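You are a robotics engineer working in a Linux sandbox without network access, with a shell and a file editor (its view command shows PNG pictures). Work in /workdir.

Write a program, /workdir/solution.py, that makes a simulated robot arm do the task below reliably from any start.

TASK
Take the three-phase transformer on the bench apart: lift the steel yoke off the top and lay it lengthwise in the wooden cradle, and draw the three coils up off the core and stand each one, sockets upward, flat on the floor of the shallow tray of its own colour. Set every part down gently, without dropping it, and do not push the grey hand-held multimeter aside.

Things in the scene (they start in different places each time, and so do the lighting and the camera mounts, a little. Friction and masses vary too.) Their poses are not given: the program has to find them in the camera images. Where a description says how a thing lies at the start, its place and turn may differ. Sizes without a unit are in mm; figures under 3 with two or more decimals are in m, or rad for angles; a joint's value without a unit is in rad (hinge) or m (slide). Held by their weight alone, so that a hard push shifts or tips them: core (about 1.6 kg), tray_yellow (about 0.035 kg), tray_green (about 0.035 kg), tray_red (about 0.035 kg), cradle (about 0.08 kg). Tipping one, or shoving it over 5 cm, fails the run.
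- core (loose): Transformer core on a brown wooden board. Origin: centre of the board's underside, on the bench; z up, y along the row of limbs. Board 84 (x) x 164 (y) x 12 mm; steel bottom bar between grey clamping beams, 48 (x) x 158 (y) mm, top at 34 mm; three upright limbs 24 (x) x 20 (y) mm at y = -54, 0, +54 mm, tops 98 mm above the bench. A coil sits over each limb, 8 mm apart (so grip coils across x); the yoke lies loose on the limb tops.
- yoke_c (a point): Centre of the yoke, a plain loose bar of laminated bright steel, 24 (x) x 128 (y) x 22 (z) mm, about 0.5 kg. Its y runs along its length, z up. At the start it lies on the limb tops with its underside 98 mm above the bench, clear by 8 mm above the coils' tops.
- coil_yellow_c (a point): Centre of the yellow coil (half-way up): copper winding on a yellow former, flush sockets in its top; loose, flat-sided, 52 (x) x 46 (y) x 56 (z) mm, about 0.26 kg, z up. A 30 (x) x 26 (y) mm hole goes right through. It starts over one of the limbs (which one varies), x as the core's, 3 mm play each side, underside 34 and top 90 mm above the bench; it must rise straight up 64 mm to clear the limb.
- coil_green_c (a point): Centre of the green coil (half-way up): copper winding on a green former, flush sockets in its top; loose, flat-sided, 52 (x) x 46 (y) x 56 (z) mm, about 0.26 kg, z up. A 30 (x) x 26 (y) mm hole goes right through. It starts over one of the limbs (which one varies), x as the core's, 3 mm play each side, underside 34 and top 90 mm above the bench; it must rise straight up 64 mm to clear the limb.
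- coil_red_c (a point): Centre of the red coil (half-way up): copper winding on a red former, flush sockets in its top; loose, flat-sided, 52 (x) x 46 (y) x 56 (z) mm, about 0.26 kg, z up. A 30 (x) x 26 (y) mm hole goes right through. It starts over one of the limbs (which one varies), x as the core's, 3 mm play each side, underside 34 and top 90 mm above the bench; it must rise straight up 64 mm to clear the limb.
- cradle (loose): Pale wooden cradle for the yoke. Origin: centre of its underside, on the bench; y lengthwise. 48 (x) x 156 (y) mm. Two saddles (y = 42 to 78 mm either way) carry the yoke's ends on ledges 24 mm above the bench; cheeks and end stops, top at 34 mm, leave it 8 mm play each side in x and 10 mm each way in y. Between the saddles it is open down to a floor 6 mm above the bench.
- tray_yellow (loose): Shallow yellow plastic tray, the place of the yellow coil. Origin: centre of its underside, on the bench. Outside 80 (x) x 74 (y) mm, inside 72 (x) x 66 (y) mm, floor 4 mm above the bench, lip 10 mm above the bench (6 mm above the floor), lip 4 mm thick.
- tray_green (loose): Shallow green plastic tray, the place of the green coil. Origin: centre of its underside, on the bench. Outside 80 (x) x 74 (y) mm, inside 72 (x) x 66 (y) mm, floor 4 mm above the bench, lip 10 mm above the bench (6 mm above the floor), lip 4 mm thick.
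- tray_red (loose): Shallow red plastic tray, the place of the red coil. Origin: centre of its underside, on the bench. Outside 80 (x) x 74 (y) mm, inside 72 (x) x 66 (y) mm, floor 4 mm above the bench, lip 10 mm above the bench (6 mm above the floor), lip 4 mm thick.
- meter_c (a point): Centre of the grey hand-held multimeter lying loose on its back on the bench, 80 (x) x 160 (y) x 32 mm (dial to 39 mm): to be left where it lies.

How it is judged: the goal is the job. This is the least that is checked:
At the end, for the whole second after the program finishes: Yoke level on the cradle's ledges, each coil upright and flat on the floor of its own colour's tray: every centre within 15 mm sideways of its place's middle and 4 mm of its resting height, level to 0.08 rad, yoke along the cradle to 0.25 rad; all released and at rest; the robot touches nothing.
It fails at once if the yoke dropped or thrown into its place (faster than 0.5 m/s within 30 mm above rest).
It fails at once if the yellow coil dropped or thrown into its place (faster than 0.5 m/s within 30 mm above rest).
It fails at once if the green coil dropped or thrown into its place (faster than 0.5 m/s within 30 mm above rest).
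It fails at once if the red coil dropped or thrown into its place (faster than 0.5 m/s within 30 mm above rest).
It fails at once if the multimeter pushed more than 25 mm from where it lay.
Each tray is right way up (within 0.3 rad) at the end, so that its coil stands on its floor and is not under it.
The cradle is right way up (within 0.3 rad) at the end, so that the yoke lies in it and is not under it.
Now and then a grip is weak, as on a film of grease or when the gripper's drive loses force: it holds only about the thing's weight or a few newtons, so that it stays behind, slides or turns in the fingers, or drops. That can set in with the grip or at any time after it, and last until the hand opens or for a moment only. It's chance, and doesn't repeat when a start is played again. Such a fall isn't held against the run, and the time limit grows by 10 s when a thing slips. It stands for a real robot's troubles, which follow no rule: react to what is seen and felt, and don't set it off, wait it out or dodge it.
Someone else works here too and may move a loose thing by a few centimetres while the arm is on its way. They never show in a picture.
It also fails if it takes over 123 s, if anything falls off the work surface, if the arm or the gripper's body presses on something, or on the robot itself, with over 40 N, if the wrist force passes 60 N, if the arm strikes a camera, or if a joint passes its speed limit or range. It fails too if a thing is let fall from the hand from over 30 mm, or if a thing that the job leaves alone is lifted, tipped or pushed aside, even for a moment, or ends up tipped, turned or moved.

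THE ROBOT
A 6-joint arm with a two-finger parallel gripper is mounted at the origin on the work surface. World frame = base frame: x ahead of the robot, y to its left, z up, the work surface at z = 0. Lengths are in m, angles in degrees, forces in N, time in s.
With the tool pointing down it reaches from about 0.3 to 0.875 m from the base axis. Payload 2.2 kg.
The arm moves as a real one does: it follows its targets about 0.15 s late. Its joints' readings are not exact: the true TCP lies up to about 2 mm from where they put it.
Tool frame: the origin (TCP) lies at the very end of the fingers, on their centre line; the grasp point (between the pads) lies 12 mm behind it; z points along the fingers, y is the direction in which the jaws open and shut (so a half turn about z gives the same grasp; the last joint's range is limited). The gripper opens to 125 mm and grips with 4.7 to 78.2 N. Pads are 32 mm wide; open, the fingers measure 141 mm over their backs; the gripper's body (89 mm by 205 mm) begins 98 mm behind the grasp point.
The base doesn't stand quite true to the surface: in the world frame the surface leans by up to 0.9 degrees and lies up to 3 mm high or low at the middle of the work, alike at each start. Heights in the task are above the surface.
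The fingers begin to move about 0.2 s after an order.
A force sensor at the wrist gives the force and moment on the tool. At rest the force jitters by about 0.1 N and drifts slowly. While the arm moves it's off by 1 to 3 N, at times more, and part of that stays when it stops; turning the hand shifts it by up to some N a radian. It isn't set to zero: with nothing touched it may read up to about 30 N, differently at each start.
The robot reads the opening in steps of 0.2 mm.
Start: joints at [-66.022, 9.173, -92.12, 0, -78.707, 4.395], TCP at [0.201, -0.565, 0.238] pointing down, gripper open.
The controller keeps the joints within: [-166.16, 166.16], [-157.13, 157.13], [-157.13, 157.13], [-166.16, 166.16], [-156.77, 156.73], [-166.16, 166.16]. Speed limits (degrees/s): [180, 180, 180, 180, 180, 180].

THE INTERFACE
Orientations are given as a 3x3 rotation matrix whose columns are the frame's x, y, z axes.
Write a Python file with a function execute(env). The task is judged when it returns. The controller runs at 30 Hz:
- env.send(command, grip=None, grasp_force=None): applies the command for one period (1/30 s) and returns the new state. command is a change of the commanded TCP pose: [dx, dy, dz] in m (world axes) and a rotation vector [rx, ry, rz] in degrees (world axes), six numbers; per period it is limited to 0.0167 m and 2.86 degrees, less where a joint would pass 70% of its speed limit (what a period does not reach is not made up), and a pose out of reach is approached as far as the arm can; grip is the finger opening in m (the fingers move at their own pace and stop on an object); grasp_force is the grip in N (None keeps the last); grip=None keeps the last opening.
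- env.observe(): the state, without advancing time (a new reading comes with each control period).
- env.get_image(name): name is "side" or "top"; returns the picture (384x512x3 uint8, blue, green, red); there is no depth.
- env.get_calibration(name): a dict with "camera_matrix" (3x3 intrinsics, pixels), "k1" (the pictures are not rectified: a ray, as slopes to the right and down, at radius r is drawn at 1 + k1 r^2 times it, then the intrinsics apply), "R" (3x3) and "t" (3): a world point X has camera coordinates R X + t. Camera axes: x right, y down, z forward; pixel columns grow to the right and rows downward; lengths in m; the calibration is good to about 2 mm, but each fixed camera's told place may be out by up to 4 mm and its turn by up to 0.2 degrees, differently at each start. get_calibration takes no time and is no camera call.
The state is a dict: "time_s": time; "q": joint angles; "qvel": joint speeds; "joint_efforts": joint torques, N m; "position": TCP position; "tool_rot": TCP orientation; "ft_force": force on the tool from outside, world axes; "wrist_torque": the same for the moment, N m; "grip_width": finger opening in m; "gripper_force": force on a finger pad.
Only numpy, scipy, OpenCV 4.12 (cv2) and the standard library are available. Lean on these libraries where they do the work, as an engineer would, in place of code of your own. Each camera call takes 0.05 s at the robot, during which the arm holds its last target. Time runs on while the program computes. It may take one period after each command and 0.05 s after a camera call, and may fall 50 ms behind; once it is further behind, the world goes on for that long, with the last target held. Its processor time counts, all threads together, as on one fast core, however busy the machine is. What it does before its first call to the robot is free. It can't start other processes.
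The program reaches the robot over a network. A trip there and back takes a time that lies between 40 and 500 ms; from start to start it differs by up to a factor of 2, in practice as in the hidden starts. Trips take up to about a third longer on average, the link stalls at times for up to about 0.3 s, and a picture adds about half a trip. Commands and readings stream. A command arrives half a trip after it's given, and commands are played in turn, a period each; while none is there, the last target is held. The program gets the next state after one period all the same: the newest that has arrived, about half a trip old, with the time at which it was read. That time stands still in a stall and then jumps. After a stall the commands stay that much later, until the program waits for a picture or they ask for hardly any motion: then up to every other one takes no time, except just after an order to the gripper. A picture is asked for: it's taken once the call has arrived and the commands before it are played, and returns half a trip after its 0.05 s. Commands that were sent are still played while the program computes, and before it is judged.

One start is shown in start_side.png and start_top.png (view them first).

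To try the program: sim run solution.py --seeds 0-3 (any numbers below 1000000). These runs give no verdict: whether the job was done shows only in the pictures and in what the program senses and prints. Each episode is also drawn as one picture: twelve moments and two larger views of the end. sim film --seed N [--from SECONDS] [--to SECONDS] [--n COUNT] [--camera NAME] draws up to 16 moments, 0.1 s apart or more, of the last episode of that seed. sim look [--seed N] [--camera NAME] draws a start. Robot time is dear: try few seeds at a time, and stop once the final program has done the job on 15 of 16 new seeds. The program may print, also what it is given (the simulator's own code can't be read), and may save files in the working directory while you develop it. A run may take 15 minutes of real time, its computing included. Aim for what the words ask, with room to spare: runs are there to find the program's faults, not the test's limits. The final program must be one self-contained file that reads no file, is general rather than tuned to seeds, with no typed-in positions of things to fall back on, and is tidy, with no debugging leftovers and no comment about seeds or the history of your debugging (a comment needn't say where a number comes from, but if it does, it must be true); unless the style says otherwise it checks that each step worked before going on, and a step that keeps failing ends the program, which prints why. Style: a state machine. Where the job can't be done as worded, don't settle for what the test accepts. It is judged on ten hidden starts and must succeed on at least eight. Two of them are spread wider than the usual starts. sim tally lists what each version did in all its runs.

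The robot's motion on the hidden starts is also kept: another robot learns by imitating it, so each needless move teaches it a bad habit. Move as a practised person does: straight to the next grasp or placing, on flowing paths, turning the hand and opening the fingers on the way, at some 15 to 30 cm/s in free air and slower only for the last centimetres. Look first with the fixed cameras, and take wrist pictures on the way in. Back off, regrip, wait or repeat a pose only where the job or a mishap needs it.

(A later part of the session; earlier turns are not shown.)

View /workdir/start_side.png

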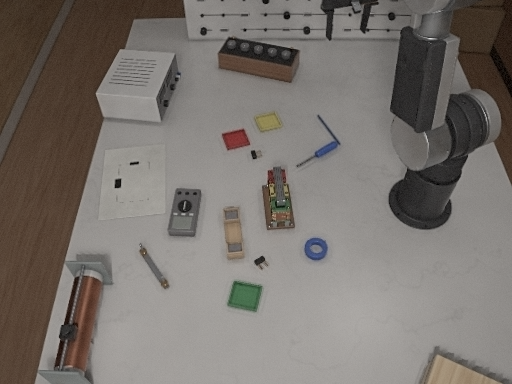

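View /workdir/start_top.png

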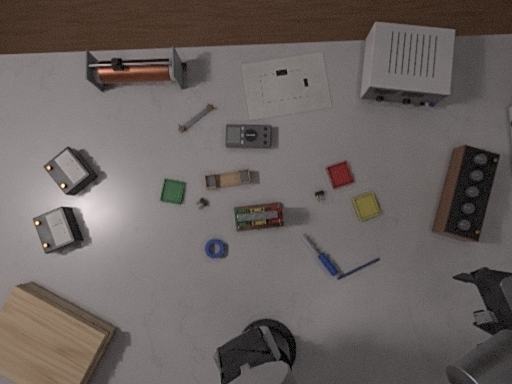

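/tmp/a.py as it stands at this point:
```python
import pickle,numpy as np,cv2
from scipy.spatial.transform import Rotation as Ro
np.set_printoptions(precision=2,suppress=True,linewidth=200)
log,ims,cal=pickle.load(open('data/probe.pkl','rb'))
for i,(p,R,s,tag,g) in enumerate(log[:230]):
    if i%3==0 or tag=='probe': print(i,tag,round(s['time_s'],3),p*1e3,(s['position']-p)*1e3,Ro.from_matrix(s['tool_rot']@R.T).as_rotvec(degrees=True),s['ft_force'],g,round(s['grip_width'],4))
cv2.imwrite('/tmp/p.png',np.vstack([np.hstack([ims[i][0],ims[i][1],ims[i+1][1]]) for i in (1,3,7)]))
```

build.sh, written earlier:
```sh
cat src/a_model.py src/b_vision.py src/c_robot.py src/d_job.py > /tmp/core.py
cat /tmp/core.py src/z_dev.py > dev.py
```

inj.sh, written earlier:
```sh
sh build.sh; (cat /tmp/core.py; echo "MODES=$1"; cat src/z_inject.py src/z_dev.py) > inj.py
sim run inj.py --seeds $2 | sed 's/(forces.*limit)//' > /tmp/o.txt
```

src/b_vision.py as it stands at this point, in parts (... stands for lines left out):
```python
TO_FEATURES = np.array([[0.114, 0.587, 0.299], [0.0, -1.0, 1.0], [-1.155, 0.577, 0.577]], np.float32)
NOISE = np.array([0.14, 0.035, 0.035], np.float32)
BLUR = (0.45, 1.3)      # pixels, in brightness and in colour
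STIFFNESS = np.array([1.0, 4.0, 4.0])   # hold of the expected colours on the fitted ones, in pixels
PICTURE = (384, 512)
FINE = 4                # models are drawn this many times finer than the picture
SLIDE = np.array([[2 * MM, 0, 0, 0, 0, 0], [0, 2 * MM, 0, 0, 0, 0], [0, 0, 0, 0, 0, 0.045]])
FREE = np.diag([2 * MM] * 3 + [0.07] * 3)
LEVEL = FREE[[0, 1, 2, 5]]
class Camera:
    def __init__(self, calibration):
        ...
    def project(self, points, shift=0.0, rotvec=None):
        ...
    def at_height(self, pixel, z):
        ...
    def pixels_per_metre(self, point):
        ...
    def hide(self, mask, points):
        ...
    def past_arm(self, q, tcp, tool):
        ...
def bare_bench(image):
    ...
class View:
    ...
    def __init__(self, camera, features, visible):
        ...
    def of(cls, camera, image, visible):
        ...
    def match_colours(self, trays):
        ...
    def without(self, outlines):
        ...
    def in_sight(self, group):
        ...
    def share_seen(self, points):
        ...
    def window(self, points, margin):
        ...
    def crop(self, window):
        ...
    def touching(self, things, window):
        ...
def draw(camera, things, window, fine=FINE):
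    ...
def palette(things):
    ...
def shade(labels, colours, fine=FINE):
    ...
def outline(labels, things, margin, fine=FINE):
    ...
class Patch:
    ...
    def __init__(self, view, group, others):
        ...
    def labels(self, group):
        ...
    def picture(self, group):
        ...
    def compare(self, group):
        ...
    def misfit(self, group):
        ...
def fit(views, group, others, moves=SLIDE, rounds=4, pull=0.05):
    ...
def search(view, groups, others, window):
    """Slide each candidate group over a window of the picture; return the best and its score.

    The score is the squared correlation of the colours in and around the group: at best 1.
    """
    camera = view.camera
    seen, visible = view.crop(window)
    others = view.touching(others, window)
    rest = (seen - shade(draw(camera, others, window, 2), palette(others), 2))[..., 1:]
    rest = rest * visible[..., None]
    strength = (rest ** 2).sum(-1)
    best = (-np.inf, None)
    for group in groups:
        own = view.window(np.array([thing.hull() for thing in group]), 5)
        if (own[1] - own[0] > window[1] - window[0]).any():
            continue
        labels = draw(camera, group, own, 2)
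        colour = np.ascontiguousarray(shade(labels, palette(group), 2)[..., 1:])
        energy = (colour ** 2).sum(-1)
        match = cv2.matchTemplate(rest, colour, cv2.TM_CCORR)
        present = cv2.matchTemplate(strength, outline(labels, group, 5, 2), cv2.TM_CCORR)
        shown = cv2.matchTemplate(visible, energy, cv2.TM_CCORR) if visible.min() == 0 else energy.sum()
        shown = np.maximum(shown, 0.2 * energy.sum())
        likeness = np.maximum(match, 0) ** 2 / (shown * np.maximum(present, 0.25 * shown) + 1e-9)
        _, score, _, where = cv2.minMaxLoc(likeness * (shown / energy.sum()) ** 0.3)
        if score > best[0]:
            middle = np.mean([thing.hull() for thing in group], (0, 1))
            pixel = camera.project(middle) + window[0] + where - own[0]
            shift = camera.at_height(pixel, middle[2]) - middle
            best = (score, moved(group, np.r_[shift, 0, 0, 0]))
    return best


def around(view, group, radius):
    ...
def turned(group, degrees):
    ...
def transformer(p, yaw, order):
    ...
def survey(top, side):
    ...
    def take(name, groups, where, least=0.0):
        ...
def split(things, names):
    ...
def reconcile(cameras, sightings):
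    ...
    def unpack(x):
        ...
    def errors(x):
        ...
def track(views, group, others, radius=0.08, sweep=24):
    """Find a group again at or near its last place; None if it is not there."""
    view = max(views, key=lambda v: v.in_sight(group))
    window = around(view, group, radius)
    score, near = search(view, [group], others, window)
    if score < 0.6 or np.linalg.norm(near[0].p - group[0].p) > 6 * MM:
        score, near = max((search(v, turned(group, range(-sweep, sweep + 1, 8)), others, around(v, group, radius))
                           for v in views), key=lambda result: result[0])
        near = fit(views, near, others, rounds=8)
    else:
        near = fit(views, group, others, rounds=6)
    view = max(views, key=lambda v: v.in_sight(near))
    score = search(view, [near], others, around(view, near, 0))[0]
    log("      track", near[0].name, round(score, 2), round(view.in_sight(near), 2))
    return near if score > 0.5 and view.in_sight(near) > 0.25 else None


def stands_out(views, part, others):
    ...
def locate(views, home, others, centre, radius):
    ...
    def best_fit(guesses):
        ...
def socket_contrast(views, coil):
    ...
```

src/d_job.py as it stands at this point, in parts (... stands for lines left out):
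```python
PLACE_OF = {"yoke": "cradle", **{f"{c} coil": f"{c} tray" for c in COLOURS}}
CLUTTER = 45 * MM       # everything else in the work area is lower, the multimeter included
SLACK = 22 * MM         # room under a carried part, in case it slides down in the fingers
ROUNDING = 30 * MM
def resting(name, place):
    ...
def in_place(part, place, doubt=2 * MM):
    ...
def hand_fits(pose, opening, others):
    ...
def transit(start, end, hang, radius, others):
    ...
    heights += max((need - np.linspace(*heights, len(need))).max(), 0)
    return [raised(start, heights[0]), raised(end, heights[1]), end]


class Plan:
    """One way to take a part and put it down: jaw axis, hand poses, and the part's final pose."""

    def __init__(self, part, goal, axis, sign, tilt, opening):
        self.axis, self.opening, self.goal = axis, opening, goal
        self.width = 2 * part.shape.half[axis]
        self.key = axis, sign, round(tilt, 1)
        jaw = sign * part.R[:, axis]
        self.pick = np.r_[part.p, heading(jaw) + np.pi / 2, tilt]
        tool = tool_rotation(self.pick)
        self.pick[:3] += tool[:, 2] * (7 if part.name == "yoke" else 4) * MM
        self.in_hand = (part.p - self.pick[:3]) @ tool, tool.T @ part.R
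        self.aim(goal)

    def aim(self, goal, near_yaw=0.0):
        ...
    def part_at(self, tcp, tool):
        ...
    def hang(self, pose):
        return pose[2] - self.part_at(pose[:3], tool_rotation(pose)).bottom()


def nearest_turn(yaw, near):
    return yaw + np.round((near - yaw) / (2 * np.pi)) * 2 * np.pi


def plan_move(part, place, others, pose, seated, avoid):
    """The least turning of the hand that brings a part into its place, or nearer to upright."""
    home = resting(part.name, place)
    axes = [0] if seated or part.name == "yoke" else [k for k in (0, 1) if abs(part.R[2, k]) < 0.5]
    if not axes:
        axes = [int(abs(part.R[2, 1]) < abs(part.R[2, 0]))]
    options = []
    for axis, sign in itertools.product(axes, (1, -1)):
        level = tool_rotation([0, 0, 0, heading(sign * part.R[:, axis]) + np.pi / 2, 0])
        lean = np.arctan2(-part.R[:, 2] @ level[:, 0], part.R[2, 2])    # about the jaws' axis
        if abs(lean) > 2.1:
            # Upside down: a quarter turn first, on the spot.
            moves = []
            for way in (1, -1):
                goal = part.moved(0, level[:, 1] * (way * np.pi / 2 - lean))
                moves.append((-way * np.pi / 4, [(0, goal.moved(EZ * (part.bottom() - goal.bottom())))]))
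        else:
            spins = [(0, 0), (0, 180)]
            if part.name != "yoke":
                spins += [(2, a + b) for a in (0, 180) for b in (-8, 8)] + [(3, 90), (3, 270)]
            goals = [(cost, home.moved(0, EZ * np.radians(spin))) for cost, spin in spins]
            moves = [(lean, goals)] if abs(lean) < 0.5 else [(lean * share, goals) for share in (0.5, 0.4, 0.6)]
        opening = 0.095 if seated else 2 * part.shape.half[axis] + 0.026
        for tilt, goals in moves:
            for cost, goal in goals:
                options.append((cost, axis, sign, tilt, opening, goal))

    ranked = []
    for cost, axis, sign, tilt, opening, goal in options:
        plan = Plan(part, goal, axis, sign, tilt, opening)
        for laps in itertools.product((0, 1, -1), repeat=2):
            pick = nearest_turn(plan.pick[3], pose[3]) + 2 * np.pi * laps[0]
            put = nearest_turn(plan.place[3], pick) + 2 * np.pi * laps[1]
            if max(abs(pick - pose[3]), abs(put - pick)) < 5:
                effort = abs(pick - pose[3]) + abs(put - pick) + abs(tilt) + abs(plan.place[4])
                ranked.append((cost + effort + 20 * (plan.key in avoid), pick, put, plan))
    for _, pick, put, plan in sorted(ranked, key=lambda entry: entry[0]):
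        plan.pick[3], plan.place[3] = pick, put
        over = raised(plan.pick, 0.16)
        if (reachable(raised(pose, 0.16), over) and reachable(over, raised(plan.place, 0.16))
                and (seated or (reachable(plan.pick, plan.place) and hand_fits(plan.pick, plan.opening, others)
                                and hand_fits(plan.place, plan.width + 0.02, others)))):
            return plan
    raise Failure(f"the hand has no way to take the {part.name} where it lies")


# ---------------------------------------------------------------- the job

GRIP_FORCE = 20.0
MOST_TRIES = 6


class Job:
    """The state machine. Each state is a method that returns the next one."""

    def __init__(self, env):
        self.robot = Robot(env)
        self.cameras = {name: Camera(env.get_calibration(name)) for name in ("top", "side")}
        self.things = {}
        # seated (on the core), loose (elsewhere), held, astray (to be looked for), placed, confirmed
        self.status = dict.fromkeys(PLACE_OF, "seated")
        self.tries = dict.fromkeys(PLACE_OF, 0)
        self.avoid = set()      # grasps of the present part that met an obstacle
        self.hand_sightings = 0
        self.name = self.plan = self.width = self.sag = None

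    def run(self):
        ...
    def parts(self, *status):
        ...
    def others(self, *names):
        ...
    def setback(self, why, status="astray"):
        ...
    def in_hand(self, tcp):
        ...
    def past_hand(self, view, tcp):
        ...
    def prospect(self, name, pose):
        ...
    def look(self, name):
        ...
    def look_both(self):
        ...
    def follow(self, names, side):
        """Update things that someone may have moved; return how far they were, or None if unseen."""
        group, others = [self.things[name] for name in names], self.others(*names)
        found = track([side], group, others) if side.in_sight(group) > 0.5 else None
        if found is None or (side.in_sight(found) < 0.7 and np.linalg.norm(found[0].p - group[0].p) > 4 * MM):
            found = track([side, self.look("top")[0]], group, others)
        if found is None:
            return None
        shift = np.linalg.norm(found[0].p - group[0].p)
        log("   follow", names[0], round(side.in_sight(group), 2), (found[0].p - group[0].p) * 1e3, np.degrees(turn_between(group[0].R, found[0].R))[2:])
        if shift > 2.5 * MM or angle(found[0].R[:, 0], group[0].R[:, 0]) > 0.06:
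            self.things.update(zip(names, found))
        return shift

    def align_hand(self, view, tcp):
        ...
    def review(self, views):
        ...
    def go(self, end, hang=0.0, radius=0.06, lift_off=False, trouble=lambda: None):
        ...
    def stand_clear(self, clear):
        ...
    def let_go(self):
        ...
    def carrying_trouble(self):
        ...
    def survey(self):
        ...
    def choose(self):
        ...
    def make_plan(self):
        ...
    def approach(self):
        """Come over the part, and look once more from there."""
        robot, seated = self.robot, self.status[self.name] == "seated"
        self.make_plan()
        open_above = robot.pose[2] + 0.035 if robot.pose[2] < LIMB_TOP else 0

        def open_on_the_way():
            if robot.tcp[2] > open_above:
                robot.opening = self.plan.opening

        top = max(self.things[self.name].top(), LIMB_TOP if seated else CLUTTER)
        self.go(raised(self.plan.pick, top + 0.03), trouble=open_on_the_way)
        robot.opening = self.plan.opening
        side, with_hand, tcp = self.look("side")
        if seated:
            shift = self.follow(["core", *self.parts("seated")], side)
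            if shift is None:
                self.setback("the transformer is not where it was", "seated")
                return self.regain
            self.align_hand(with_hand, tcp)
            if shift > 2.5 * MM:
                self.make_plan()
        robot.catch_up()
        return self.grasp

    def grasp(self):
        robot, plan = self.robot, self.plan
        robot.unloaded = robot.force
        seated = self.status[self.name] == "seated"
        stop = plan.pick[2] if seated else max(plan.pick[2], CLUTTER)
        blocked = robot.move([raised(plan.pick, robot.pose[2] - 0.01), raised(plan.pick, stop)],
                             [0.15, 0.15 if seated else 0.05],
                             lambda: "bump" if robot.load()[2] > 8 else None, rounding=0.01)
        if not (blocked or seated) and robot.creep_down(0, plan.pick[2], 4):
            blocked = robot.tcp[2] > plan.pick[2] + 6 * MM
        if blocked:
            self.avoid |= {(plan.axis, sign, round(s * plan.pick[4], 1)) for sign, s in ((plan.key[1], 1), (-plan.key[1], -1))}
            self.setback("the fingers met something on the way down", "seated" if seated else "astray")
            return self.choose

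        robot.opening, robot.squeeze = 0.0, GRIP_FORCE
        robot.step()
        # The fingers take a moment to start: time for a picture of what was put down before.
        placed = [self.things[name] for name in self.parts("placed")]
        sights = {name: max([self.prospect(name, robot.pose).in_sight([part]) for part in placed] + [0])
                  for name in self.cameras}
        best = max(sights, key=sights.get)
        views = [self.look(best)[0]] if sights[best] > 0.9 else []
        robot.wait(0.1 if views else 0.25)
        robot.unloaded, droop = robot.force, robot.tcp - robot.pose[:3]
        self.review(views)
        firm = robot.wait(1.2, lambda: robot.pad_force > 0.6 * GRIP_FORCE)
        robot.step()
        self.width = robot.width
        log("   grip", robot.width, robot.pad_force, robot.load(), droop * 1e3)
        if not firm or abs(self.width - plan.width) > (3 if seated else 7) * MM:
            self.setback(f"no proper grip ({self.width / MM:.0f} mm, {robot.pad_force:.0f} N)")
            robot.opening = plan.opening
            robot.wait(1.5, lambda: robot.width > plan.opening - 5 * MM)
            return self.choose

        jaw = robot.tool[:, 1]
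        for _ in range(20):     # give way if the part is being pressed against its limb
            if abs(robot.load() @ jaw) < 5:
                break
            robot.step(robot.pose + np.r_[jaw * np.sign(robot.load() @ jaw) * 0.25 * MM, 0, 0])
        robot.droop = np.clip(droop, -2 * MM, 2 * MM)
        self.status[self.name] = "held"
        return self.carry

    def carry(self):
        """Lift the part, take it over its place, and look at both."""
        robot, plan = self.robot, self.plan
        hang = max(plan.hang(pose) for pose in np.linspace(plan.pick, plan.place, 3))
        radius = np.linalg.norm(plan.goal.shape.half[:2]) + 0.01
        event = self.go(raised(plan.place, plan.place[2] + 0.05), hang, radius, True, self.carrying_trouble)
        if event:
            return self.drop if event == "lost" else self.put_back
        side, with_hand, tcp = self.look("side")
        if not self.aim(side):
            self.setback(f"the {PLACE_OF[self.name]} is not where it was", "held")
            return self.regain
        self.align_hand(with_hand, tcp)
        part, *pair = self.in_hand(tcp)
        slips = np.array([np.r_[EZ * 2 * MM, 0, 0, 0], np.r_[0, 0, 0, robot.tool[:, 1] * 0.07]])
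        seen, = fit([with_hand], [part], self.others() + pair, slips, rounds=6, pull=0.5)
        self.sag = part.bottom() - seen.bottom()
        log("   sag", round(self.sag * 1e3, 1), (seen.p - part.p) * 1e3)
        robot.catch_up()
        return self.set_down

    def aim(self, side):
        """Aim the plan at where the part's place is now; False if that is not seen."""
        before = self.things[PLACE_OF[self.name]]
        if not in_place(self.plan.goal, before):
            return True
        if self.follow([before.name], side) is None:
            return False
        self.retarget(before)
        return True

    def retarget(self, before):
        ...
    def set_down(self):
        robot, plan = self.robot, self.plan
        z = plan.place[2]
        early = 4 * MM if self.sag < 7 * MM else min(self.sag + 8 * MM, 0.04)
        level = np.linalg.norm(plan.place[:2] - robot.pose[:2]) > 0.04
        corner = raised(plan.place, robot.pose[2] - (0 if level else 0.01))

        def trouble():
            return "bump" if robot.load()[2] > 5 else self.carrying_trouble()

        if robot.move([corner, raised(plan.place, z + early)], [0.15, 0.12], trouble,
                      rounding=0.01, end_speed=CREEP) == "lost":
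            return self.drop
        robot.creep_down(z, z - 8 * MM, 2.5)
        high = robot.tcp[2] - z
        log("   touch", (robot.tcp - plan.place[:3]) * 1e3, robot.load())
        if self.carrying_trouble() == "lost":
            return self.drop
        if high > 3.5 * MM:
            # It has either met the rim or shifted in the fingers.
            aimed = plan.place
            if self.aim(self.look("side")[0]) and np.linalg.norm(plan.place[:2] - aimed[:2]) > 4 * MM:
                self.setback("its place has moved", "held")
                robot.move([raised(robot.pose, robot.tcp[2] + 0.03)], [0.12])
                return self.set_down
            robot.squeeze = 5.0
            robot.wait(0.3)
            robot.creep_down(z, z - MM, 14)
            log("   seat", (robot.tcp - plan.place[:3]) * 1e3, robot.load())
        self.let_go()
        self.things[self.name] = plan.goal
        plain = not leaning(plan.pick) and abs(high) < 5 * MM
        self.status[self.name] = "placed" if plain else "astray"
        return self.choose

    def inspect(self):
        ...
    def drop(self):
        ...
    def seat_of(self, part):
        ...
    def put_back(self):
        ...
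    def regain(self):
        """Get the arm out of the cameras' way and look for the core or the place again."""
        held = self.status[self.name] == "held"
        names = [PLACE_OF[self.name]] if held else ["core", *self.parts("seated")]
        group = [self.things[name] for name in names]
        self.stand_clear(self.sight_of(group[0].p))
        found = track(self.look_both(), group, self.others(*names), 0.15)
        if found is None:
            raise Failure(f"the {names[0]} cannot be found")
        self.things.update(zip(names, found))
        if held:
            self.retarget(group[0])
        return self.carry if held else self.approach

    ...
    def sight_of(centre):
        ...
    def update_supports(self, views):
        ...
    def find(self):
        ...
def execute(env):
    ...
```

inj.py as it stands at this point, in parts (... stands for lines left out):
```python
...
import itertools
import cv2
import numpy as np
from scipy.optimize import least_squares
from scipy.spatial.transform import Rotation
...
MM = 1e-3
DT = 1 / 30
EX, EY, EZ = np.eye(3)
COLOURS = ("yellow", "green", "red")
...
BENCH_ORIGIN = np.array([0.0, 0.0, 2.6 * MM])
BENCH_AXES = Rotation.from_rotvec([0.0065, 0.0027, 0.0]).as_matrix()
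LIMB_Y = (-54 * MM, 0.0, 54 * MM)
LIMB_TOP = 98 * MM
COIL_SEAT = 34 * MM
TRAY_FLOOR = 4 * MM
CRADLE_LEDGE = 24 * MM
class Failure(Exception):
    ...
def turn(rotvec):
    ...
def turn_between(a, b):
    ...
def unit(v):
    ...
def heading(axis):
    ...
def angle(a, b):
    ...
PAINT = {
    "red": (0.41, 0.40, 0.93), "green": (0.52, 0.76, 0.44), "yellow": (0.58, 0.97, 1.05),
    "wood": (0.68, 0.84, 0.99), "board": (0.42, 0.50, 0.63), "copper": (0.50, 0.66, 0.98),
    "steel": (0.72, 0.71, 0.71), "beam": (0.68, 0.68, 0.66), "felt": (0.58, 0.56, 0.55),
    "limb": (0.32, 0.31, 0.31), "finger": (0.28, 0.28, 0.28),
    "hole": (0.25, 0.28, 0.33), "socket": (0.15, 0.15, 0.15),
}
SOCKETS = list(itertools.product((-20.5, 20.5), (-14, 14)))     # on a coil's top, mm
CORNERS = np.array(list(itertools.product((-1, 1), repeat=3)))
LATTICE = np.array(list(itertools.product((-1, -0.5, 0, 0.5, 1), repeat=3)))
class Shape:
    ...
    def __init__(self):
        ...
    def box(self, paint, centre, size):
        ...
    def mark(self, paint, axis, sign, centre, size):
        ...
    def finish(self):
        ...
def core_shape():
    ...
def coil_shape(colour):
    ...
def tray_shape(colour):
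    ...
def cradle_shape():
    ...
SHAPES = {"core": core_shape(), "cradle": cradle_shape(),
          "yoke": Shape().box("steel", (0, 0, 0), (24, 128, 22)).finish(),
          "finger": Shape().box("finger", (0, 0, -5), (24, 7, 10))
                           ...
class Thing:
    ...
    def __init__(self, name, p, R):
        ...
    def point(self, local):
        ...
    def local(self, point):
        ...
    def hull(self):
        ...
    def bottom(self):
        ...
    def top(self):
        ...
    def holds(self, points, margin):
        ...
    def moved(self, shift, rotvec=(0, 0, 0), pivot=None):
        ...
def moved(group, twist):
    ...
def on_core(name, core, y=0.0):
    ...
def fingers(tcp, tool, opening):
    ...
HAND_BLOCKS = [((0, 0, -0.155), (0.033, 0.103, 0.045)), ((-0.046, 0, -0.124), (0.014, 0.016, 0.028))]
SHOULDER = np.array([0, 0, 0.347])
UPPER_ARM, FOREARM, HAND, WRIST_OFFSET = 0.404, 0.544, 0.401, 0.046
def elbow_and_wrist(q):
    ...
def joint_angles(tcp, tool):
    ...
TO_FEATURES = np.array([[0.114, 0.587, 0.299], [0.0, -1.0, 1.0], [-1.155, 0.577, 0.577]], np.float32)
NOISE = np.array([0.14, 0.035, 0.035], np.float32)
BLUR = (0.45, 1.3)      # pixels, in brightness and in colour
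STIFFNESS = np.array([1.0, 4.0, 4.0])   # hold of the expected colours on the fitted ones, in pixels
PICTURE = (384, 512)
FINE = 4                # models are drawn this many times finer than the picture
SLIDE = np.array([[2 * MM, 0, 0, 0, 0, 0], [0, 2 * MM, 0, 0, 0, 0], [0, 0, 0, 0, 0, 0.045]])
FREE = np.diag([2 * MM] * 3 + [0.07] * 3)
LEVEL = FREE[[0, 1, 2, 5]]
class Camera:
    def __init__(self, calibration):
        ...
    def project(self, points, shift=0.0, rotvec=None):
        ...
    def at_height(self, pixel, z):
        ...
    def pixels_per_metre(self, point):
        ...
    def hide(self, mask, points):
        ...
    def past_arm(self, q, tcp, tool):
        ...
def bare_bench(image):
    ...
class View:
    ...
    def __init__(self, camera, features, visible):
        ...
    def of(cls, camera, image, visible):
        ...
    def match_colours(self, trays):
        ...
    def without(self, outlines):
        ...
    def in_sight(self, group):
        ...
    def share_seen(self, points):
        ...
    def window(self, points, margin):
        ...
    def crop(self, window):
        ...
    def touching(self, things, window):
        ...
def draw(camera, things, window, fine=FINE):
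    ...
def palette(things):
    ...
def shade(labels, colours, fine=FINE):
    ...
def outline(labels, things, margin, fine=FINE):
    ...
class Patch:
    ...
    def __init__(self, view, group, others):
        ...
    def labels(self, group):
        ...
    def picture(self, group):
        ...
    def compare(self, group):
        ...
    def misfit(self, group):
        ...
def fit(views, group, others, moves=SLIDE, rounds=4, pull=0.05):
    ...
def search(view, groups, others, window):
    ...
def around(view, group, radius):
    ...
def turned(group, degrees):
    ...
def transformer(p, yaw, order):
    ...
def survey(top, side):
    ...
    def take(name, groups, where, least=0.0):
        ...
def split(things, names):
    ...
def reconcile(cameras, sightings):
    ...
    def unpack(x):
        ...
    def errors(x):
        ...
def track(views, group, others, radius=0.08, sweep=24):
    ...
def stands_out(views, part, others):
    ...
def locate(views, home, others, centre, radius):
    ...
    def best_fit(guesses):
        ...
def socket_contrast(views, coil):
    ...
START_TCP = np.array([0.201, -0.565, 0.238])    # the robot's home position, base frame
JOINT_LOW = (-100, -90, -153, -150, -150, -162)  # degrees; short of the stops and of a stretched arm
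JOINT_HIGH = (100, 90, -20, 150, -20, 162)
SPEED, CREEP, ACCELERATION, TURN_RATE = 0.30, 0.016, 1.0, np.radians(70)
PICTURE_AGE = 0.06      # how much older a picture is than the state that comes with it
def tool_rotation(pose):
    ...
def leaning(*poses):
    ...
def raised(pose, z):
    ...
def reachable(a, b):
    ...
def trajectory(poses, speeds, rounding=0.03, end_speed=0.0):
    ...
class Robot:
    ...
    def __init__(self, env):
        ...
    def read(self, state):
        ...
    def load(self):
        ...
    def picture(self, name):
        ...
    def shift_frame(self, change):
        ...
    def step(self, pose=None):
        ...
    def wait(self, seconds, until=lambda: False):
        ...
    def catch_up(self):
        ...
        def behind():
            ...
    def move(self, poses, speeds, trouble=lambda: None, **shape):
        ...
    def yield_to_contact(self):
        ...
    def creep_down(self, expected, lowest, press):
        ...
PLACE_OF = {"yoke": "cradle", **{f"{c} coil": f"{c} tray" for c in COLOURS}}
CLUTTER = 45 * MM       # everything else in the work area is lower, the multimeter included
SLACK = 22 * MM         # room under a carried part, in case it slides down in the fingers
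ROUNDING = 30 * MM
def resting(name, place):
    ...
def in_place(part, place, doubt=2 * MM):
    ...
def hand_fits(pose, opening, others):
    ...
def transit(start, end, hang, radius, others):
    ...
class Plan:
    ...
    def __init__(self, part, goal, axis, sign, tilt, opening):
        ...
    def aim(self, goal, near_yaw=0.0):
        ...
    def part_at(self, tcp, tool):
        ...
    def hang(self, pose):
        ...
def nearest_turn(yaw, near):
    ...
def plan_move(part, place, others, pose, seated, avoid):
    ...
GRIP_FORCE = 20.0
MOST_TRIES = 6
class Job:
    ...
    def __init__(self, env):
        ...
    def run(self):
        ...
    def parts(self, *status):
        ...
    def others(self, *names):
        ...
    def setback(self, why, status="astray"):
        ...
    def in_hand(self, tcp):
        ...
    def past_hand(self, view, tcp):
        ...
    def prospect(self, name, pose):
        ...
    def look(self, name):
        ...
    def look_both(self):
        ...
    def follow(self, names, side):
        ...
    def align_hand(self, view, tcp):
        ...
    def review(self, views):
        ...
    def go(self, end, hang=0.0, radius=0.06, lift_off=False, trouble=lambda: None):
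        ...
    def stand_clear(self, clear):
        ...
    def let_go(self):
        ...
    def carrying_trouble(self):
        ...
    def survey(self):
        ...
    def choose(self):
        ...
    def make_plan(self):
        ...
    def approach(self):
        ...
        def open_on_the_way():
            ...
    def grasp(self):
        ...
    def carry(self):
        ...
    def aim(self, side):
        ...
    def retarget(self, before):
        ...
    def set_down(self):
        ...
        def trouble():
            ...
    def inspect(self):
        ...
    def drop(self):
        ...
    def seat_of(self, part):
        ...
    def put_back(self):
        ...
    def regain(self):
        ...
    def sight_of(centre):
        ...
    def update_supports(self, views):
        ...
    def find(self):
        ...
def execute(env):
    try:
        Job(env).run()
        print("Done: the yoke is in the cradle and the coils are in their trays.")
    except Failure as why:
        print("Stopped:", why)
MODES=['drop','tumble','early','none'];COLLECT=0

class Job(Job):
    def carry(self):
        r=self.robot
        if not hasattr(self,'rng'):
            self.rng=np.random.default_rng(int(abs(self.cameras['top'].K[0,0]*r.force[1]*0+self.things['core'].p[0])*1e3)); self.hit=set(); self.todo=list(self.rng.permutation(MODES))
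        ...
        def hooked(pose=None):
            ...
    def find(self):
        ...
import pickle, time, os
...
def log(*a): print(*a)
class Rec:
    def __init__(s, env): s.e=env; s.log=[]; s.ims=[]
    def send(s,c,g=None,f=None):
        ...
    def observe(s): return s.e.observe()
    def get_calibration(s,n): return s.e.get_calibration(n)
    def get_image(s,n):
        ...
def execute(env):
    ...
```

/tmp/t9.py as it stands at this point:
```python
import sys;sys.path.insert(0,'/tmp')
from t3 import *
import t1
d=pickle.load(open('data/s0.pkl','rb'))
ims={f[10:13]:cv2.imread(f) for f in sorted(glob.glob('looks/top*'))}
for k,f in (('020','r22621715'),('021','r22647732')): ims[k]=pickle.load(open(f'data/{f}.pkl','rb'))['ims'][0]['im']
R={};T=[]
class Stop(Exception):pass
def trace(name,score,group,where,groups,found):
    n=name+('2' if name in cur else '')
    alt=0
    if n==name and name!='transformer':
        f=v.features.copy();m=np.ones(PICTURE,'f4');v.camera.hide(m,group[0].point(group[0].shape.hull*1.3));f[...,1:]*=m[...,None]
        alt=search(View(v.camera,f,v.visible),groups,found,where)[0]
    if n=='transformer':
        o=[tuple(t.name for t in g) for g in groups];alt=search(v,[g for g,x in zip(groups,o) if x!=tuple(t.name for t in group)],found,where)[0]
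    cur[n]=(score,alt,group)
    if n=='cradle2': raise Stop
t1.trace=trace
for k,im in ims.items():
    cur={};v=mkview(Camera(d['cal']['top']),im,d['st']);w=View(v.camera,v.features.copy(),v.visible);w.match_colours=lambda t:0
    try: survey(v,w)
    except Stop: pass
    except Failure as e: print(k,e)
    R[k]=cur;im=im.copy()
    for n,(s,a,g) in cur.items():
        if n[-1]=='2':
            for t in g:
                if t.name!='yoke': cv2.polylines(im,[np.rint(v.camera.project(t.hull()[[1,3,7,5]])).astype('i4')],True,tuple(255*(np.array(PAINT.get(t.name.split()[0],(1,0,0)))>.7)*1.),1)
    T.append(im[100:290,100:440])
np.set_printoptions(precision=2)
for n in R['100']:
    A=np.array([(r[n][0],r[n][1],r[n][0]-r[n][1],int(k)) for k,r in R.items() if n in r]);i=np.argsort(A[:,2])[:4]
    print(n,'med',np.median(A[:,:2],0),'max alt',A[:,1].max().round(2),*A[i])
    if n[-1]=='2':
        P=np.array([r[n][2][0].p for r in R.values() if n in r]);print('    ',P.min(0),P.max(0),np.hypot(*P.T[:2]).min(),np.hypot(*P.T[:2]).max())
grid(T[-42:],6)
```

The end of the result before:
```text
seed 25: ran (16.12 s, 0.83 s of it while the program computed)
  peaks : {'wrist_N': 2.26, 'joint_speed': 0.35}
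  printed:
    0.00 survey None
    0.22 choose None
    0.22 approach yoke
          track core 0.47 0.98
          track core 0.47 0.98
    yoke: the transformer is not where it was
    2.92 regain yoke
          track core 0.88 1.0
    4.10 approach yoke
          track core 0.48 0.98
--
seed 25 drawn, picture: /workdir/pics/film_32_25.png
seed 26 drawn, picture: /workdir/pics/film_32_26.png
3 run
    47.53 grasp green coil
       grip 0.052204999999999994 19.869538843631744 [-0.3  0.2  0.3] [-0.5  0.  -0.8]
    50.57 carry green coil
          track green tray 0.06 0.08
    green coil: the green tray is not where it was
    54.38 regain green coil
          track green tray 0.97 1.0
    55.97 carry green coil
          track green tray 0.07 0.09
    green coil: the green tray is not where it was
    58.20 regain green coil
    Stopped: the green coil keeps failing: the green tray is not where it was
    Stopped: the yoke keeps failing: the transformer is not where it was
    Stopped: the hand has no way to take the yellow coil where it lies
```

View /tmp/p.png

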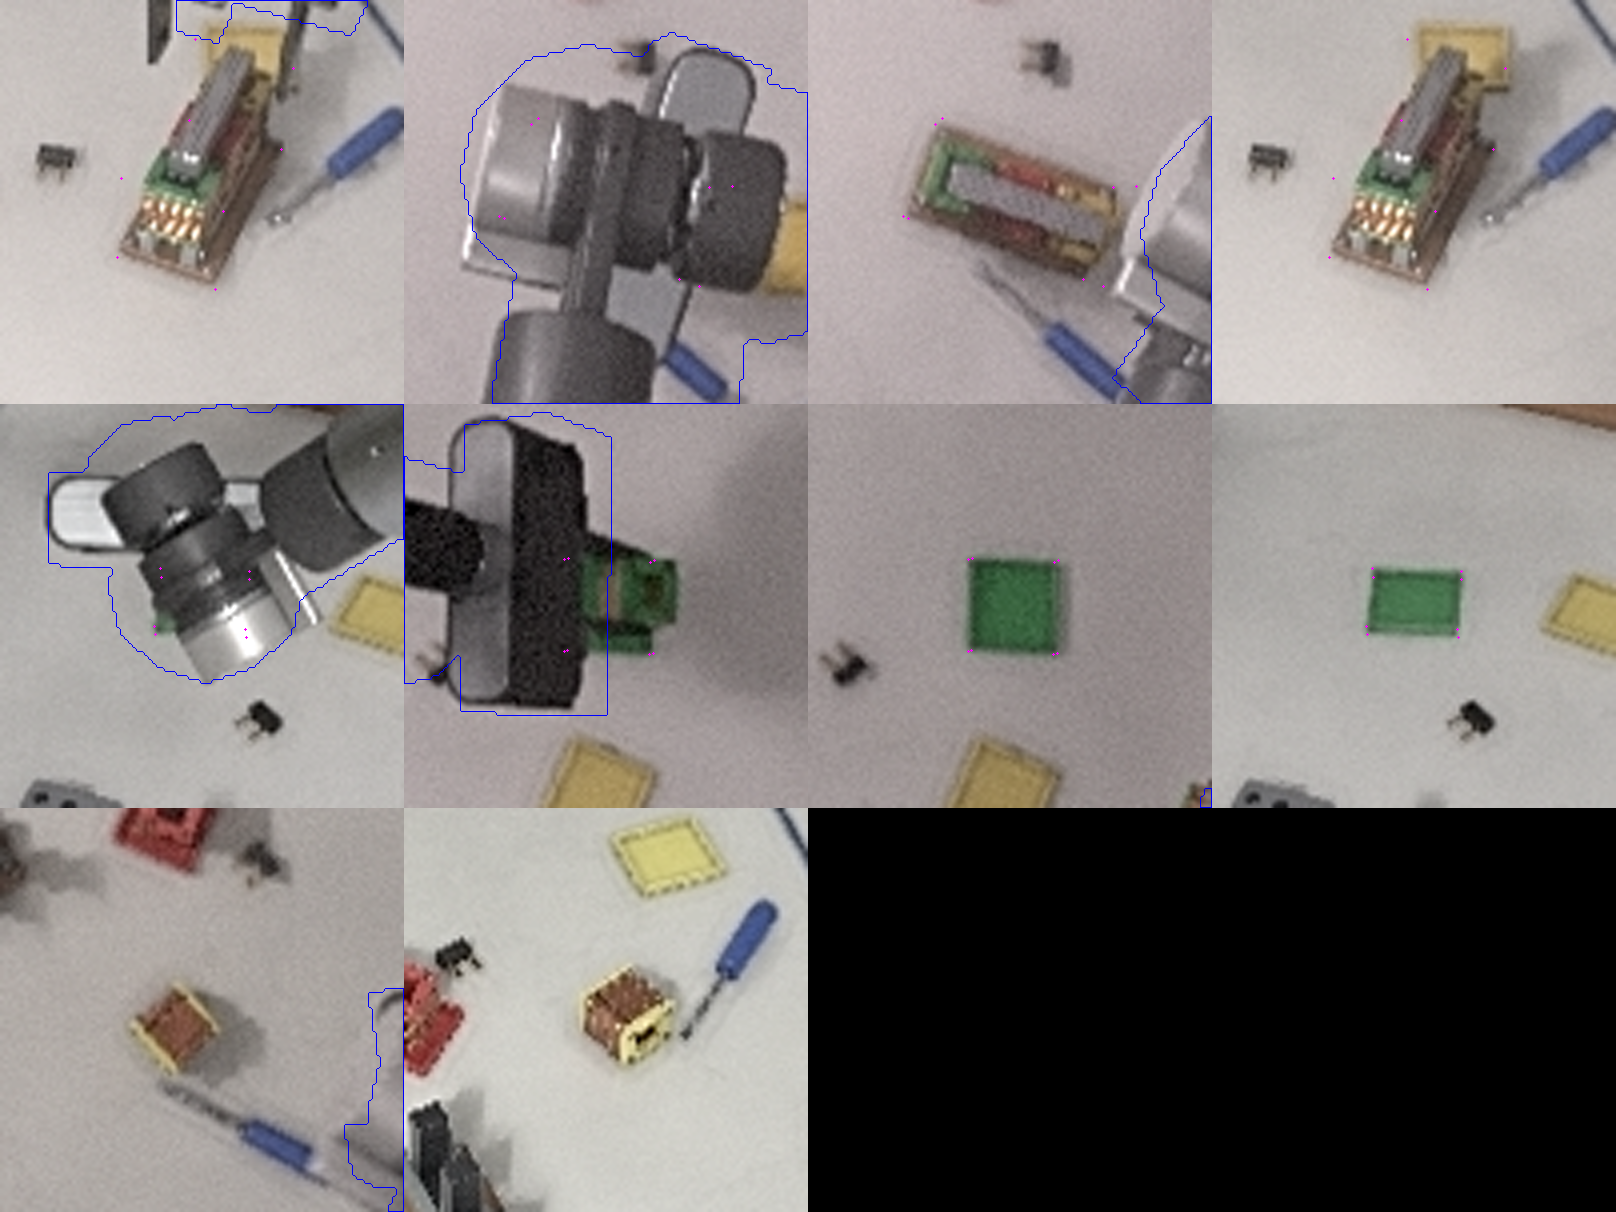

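```bash
cd /workdir; python3 - <<'E'
s=open('src/b_vision.py').read()
s=s.replace('''    rest = (seen - shade(draw(camera, others, window, 2), palette(others), 2))[..., 1:]
    rest = rest * visible[..., None]
''','''    visible = visible * (1 - outline(draw(camera, others, window, 2), others, 2, 2))
    rest = seen[..., 1:] * visible[..., None]
''')
s=s.replace('''        shown = cv2.matchTemplate(visible, energy, cv2.TM_CCORR) if visible.min() == 0 else energy.sum()
        shown = np.maximum(shown, 0.2 * energy.sum())
''','''        shown = np.maximum(cv2.matchTemplate(visible, energy, cv2.TM_CCORR), 0.2 * energy.sum())
''')
s=s.replace('''    score = search(view, [near], others, around(view, near, 0))[0]
    log("      track", near[0].name, round(score, 2), round(view.in_sight(near), 2))
    return near if score > 0.5 and view.in_sight(near) > 0.25 else None''','''    score = max(search(v, [near], others, around(v, near, 0))[0] for v in views)
    log("      track", near[0].name, round(score, 2), round(max(v.in_sight(near) for v in views), 2))
    return near if score > 0.5 else None''').replace("    view = max(views, key=lambda v: v.in_sight(near))\n","")
open('src/b_vision.py','w').write(s)

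s=open('src/d_job.py').read()
a=s.index("def plan_move");b=s.index("\n\n# ---------------------------------------------------------------- the job")
s=s[:a]+'''def ways_to_move(part, home, seated):
    """Yield (cost, jaw axis, its sign, tilt of the hand, goal) for the ways to move a part on."""
    upright_axis = int(abs(part.R[2, 1]) < abs(part.R[2, 0]))
    axes = [k for k in (0, 1) if abs(part.R[2, k]) < 0.5] or [upright_axis]
    for axis, sign in itertools.product([0] if seated or part.name == "yoke" else axes, (1, -1)):
        level = tool_rotation([0, 0, 0, heading(sign * part.R[:, axis]) + np.pi / 2, 0])
        lean = np.arctan2(-part.R[:, 2] @ level[:, 0], part.R[2, 2])    # about the jaws' axis
        if abs(lean) > 2.1:
            # Upside down: a quarter turn first, on the spot.
            for way in (1, -1):
                goal = part.moved(0, level[:, 1] * (way * np.pi / 2 - lean))
                yield 0, axis, sign, -way * np.pi / 4, goal.moved(EZ * (part.bottom() - goal.bottom()))
        else:
            spins = [(0, 0), (0, 180)]
            if part.name != "yoke":
                spins += [(2, a + b) for a in (0, 180) for b in (-8, 8)] + [(3, 90), (3, 270)]
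            for share, (cost, spin) in itertools.product([1] if abs(lean) < 0.5 else [0.5, 0.4, 0.6], spins):
                yield cost, axis, sign, lean * share, home.moved(0, EZ * np.radians(spin))
        if abs(lean) > 1:
            # No room for a leaning hand: swing the part round on the spot first.
            for spin in (60, -60, 120, -120):
                yield 12, axis, sign, 0.0, part.moved(0, EZ * np.radians(spin))


def plan_move(part, place, others, pose, seated, avoid):
    """The workable plan with the least turning of the hand."""
    ranked = []
    for cost, axis, sign, tilt, goal in ways_to_move(part, resting(part.name, place), seated):
        plan = Plan(part, goal, axis, sign, tilt, seated)
        for laps in itertools.product((0, 1, -1), repeat=2):
            pick = nearest_turn(plan.pick[3], pose[3]) + 2 * np.pi * laps[0]
            put = nearest_turn(plan.place[3], pick) + 2 * np.pi * laps[1]
            if max(abs(pick - pose[3]), abs(put - pick)) < 5:
                effort = abs(pick - pose[3]) + abs(put - pick) + abs(tilt) + abs(plan.place[4])
                ranked.append((cost + effort + 30 * (axis in avoid), pick, put, plan))
    for _, pick, put, plan in sorted(ranked, key=lambda entry: entry[0]):
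        plan.pick[3], plan.place[3] = pick, put
        over = raised(plan.pick, 0.16)
        if (reachable(over, raised(plan.place, 0.16)) and reachable(raised(pose, 0.16), over)
                and (seated or (reachable(plan.pick, plan.place) and hand_fits(plan.pick, plan.opening, others)
                                and hand_fits(plan.place, plan.width + 0.02, others)))):
            return plan
    raise Failure(f"the hand has no way to take the {part.name} where it lies")
'''+s[b:]
s=s.replace("upright_axis","flattest")
s=s.replace('''axis, sign, tilt, opening):
        self.axis, self.opening, self.goal = axis, opening, goal
        self.width = 2 * part.shape.half[axis]
        self.key = axis, sign, round(tilt, 1)
''','''axis, sign, tilt, seated):
        self.axis = axis
        self.width = 2 * part.shape.half[axis]
        self.opening = 0.095 if seated else self.width + 0.026
''')
a=s.index("            self.avoid |= ");b=s.index("\n",a)
s=s[:a]+"            self.avoid = {plan.axis}"+s[b:]
s=s.replace("# grasps of the present part that met an obstacle","# the present part's jaw axis, if the fingers met an obstacle that way")
s=s.replace('''            shift = self.follow(["core", *self.parts("seated")], side)
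            if shift is None:
                self.setback("the transformer is not where it was", "seated")
                return self.regain
            self.align_hand(with_hand, tcp)
            if shift > 2.5 * MM:
                self.make_plan()
''','''            core = self.things["core"]
            if not self.follow(["core", *self.parts("seated")], side):
                self.setback("the transformer is not seen from above it", "seated")
                return self.regain
            self.align_hand(with_hand, tcp)
            if self.things["core"] is not core:
                self.make_plan()
''')
s=s.replace('''return how far they were, or None if unseen."""''','''False if they are not seen."""''')
s=s.replace('''        if found is None:
            return None
        shift''','''        regained, self.regained = self.regained, False
        if found is None:
            return regained
        shift''').replace("        return shift\n","        return True\n")
s=s.replace("if self.follow([before.name], side) is None:","if not self.follow([before.name], side):")
s=s.replace('''f"the {PLACE_OF[self.name]} is not where it was"''','''f"the {PLACE_OF[self.name]} is not seen from above it"''')
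s=s.replace("        self.hand_sightings = 0\n","        self.regained = False   # the hand's target has just been seen from a distance\n        self.hand_sightings = 0\n")
s=s.replace('''        if held:
            self.retarget(group[0])''','''        self.regained = True
        if held:
            self.retarget(group[0])''')
s=s.replace('''        side, with_hand, tcp = self.look("side")
        if not self.aim(side):''','''        side, with_hand, tcp = self.look("side")
        self.regained |= leaning(plan.place)    # a leaning hand may hide the place
        if not self.aim(side):''')
s=s.replace('''        self.align_hand(with_hand, tcp)
        part, *pair''','''        if not leaning(plan.pick, plan.place):
            self.align_hand(with_hand, tcp)
        part, *pair''')
s=s.replace("plain = not leaning(plan.pick) and abs(high) < 5 * MM","plain = plan.part_upright and not leaning(plan.place) and abs(high) < 5 * MM").replace("        self.axis = axis\n","        self.axis = axis\n        self.part_upright = part.R[2, 2] > 0.9\n")
s=s.replace("MOST_TRIES = 6","MOST_TRIES = 8")
open('src/d_job.py','w').write(s)
E
sh build.sh; mv data/r*.pkl drops/; sed -i "s/data\/r22621715/old\/r22621715/; s/open(f'data\/{f}/open(f'old\/{f}/" /tmp/t9.py; sed -i 's/^t1.trace=trace/src=open("dev.py").read();a=src.index("def survey(top");b=src.index("def split(");exec(src[a:b].replace("        if score < least","        trace(name, score, group, where, groups, found)\\n        if score < least"))/; s/^grid.*//' /tmp/t9.py; OMP_NUM_THREADS=1 python3 /tmp/t9.py | cut -c1-120;  sh inj.sh "['drop','tumble','early','none'];COLLECT=0" 24-26; grep -vE "choose|follow|  hand |  track|  grip" /tmp/o.txt
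```

```text
red tray med [0.95 0.47] max alt 0.68 [  0.97   0.68   0.28 210.  ] [  0.9   0.6   0.3 126. ] [  0.94   0.62   0.32 162.
red tray2 med [0.97 0.  ] max alt 0.0 [  0.95   0.     0.95 178.  ] [  0.95   0.     0.95 122.  ] [  0.95   0.     0.95 
     [ 0.32 -0.47 -0.  ] [0.71 0.43 0.  ] 0.4131854553573447 0.7437137798141266
green tray med [0.95 0.06] max alt 0.24 [  0.94   0.24   0.7  155.  ] [  0.96   0.22   0.74 159.  ] [  0.91   0.17   0.7
green tray2 med [0.96 0.  ] max alt 0.0 [  0.92   0.     0.92 184.  ] [  0.92   0.     0.92 138.  ] [  0.93   0.     0.9
     [ 0.32 -0.46 -0.  ] [ 0.7   0.42 -0.  ] 0.40852924750675523 0.7296203277128274
yellow tray med [0.94 0.62] max alt 0.72 [  0.94   0.72   0.22 155.  ] [  0.93   0.69   0.25 159.  ] [  0.94   0.69   0.
yellow tray2 med [0.97 0.  ] max alt 0.0 [  0.93   0.     0.93 215.  ] [  0.93   0.     0.93 168.  ] [  0.94   0.     0.
     [ 0.32 -0.44 -0.  ] [ 0.71  0.41 -0.  ] 0.42747207601435244 0.744563083457916
transformer med [0.81 0.56] max alt 0.68 [  0.63   0.58   0.06 161.  ] [  0.64   0.58   0.06 190.  ] [  0.67   0.54   0.
transformer2 med [0.87 0.  ] max alt 0.0 [  0.75   0.     0.75 107.  ] [  0.77   0.     0.77 212.  ] [  0.79   0.     0.
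     [ 0.42 -0.16 -0.  ] [0.64 0.16 0.  ] 0.4226222043301561 0.6436696306700233
cradle med [0.92 0.36] max alt 0.63 [  0.91   0.63   0.28 173.  ] [  0.88   0.59   0.29 183.  ] [  0.87   0.57   0.3  18
cradle2 med [0.94 0.  ] max alt 0.0 [  0.92   0.     0.92 155.  ] [  0.92   0.     0.92 173.  ] [  0.92   0.     0.92 12
     [ 0.31 -0.43 -0.  ] [ 0.7   0.44 -0.  ] 0.41079929773868795 0.7295362554718685
seed 24: stopped at 143.01 s: out of time (143.01 s, 12.97 s of it while the program computed)
  peaks : {'wrist_N': 19.0, 'joint_speed': 0.45}; upsets: ['cradle was moved 35 mm at 6.1 s']
  printed:
    0.00 survey None
    0.22 approach yoke
    3.65 grasp yoke
    4.79 carry yoke
    INJECT drop
    7.22 drop yoke
    yoke: it has slipped out of the fingers
    7.22 find yoke
       found [427.8 353.   19.4] [ 0.   0.6 10. ] 39.1048583984375 0.2586100669890144
    yoke: it is not in its place
    8.97 approach yoke
    14.03 grasp yoke
    17.32 carry yoke
       sag 10.3 [ 0.  0. -7.]
    19.33 set_down yoke
       touch [0.8 1.3 6.7] [-2.8 -1.4 10. ]
       seat [1.  2.  0.1] [-3.1 -0.2 10.5]
    34.98 find yoke
       found [336.1 355.   38.4] [ 0.  0. 10.] 43.02545928955078 2.8806785382146645
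    36.49 approach red coil
    41.52 grasp red coil
    42.68 carry red coil
    INJECT early
    43.85 drop red coil
    red coil: it has slipped out of the fingers
       stayed [0.2 1.4 0. ] 3.9822977735485807
    44.06 approach red coil
    44.76 grasp red coil
    45.92 carry red coil
       sag -2.8 [0.  0.  3.8]
    48.22 set_down red coil
       touch [ 0.3  0.3 -0. ] [-0.5  1.6  3. ]
    49.78 approach green coil
    51.58 grasp green coil
       review red coil 1 [ 0.1  0.  32. ] 2.5 True
    52.73 carry green coil
    INJECT tumble
    56.27 drop green coil
    green coil: it has slipped out of the fingers
    56.27 find green coil
       found [ 587.4 -227.9   26.8] [-0. 10. -0.] 281.1959457397461 3.100309395548044
    green coil: it is not in its place
    57.98 approach green coil
    60.70 grasp green coil
    63.30 carry green coil
       sag 7.7 [ 0.   0.  -5.1]
    66.96 set_down green coil
       touch [0.3 0.5 5.9] [-0.8 -2.2  4.5]
       seat [ 0.5  0.2 -0. ] [-0.5 -2.   1.8]
    69.70 find green coil
       found [ 599.  -323.9   41.5] [  0.7  -0.3 -10. ] 142.52840423583984 2.5347709880274936
    green coil: it is not in its place
    71.42 approach green coil
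    73.94 grasp green coil
    76.24 carry green coil
       sag -5.5 [0.  0.  6.2]
    78.53 set_down green coil
       touch [-0.6  0.   5.3] [-0.2 -1.8 -0.8]
       seat [ 1.8 -2.   0.5] [-0.5 -4.4  9.2]
    93.28 find green coil
       found [ 609.3 -323.4   41.2] [ 1.8  1.3 -9.8] 155.0148468017578 2.6370102599773024
    green coil: it is not in its place
    94.98 approach green coil
    97.47 grasp green coil
    99.94 carry green coil
       sag -4.3 [0.  0.  2.7]
    102.39 set_down green coil
       touch [ 0.4 -0.6 -5.7] [ 1.3 -0.8  3.5]
    104.37 find green coil
       found [ 605.7 -319.4   44.2] [  0.   0. -10.] 166.04483795166016 2.531515241066227
    green coil: it is not in its place
    106.38 approach green coil
    108.71 grasp green coil
    110.88 carry green coil
       sag 5.3 [ 0.  0. -3.]
    113.09 set_down green coil
       touch [ 0.2 -0.3 -0.8] [ 0.6  2.  -0.5]
    114.49 find green coil
       found [ 605.5 -310.8   39.8] [  0.   0. -10.] 137.9728012084961 2.2521697834569445
    green coil: it is not in its place
    116.17 approach green coil
    118.52 grasp green coil
    120.82 carry green coil
       sag -1.7 [0. 0. 2.]
    123.10 set_down green coil
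       touch [ 0.5 -0.8  4.4] [-2.2 -1.5  4.7]
       seat [ 1.  -0.1  0.7] [-1.6 -0.8  9.8]
    137.96 find green coil
       found [ 602.5 -309.2   44.1] [  0.  -0. -10.] 173.82682037353516 2.6822444246916928
    green coil: it is not in its place
    139.68 approach green coil
    142.07 grasp green coil
    data/r23617859.pkl
seed 25: ran (43.98 s, 5.35 s of it while the program computed)
  peaks : {'wrist_N': 7.26, 'joint_speed': 0.52}
  printed:
    0.00 survey None
    0.22 approach yoke
    2.88 grasp yoke
    4.01 carry yoke
    4.94 drop yoke
    yoke: it has slipped out of the fingers
       stayed [-0.   3.9  0. ] 2.263689293610992
    5.47 approach yoke
    6.06 grasp yoke
    7.19 carry yoke
       sag -8.4 [0.  0.  9.5]
    9.88 set_down yoke
       touch [ 0.4  0.6 -0.5] [-0.5 -0.3 -0.6]
    11.22 approach yellow coil
    13.47 grasp yellow coil
       review yoke 1 [ 1.   2.3 35. ] 2.85 True
    14.63 carry yellow coil
    INJECT tumble
    18.40 drop yellow coil
    yellow coil: it has slipped out of the fingers
    18.40 find yellow coil
       found [ 385.7 -261.7   36.2] [-10.  -0.  -0.] 169.47447204589844 3.6120681258680136
    yellow coil: it is not in its place
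    20.04 approach yellow coil
    23.20 grasp yellow coil
    yellow coil: the fingers met something on the way down
    24.34 find yellow coil
       found [ 385.7 -261.9   34.7] [-10.  -0.  -0.] 172.04171752929688 3.629079298770173
    yellow coil: it is not in its place
    25.88 approach yellow coil
    29.12 grasp yellow coil
    yellow coil: no proper grip (55 mm, 19 N)
    31.78 find yellow coil
       found [ 389.2 -260.6   37.1] [-10.  -0.  -0.] 186.49806213378906 3.65327030303949
    yellow coil: it is not in its place
    33.60 approach yellow coil
    36.97 grasp yellow coil
    yellow coil: no proper grip (54 mm, 19 N)
    39.80 find yellow coil
       found [ 392.3 -260.    35.8] [-10.  -0.  -0.] 188.52926635742188 3.684870803277799
    yellow coil: it is not in its place
    Stopped: the yellow coil keeps failing: it is not in its place
    data/r23511603.pkl
seed 26: ran (109.87 s, 8.6 s of it while the program computed)
  peaks : {'wrist_N': 15.31, 'joint_speed': 0.61}
  printed:
    0.00 survey None
    0.28 approach yoke
    3.82 grasp yoke
    4.98 carry yoke
    INJECT drop
    7.12 drop yoke
    yoke: it has slipped out of the fingers
    7.12 find yoke
       found [431.2 339.5  43.6] [-0.  -2.1  9.8] 228.90904998779297 3.0834721820317674
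    yoke: it is not in its place
    8.95 approach yoke
    13.95 grasp yoke
    16.22 carry yoke
       sag 12.0 [ 0.  0. -1.]
    18.06 set_down yoke
       touch [1.2 0.9 9.2] [-1.4 -1.4  8.5]
       seat [1.6 0.9 0.3] [1.4 0.1 9.2]
    33.74 find yoke
       found [428.3 363.1  37.9] [-0.   1.6  9.9] 217.98533630371094 2.843847781090847
    yoke: it is not in its place
    35.73 approach yoke
    40.65 grasp yoke
    43.11 carry yoke
       sag 3.3 [0.  0.  2.2]
    44.81 set_down yoke
       touch [1.1 0.7 1.9] [-1.1 -1.   0.1]
    46.08 approach red coil
    48.08 grasp red coil
       review yoke 1 [ 2.3  0.3 35. ] 3.41 True
    49.25 carry red coil
       sag -1.4 [0.  0.  3.8]
    51.87 set_down red coil
       touch [ 0.9 -0.3  0.8] [-1.5  0.4  8.8]
    53.21 approach green coil
    54.73 grasp green coil
       review red coil 1 [ 1.1 -2.3 32. ] 5.39 True
    55.92 carry green coil
    INJECT early
    57.04 drop green coil
    green coil: it has slipped out of the fingers
       stayed [-1.3  1.4  0. ] 1.7357514935835685
    57.29 approach green coil
    57.88 grasp green coil
    59.08 carry green coil
       sag -6.3 [0.  0.  7.2]
    61.75 set_down green coil
       touch [0.6 0.7 0.1] [-1.6 -0.1  1.5]
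    63.13 approach yellow coil
    64.67 grasp yellow coil
       review green coil 1 [ 0.6 -1.1 32. ] 2.83 True
    65.86 carry yellow coil
    INJECT tumble
    69.79 drop yellow coil
    yellow coil: it has slipped out of the fingers
    69.79 find yellow coil
       found [ 408.3 -134.5   26.5] [ 0. 10.  0.] 295.9362258911133 3.2967248426725546
    yellow coil: it is not in its place
    71.64 approach yellow coil
    74.32 grasp yellow coil
    77.21 carry yellow coil
       sag 6.1 [ 0.   0.  -2.4]
    80.98 set_down yellow coil
       touch [-0.4  0.3  4.3] [-0.3  2.5  6.8]
       seat [-0.8  0.9  0.7] [0.6 1.4 8.8]
    96.16 find yellow coil
       found [ 367.5 -338.7   35.8] [-0.8  1.   9.9] 139.1079559326172 2.2695885438409675
    yellow coil: it is not in its place
    97.99 approach yellow coil
    100.53 grasp yellow coil
    103.15 carry yellow coil
       sag -6.3 [0.  0.  7.8]
    104.84 set_down yellow coil
       touch [ 0.6 -1.   3.8] [-1.3  1.2  7.8]
       seat [ 0.  -0.4 -0.2] [0.7 0.1 8.5]
    107.16 inspect yellow coil
       review yellow coil 1 [-0.4  5.3 32. ] 2.55 True
    DONE {'yoke': 'confirmed', 'yellow coil': 'confirmed', 'green coil': 'confirmed', 'red coil': 'confirmed'}
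    data/r23572776.pkl
seed 24 drawn, picture: /workdir/pics/film_35_24.png
seed 25 drawn, picture: /workdir/pics/film_35_25.png
seed 26 drawn, picture: /workdir/pics/film_35_26.png
3 run
```

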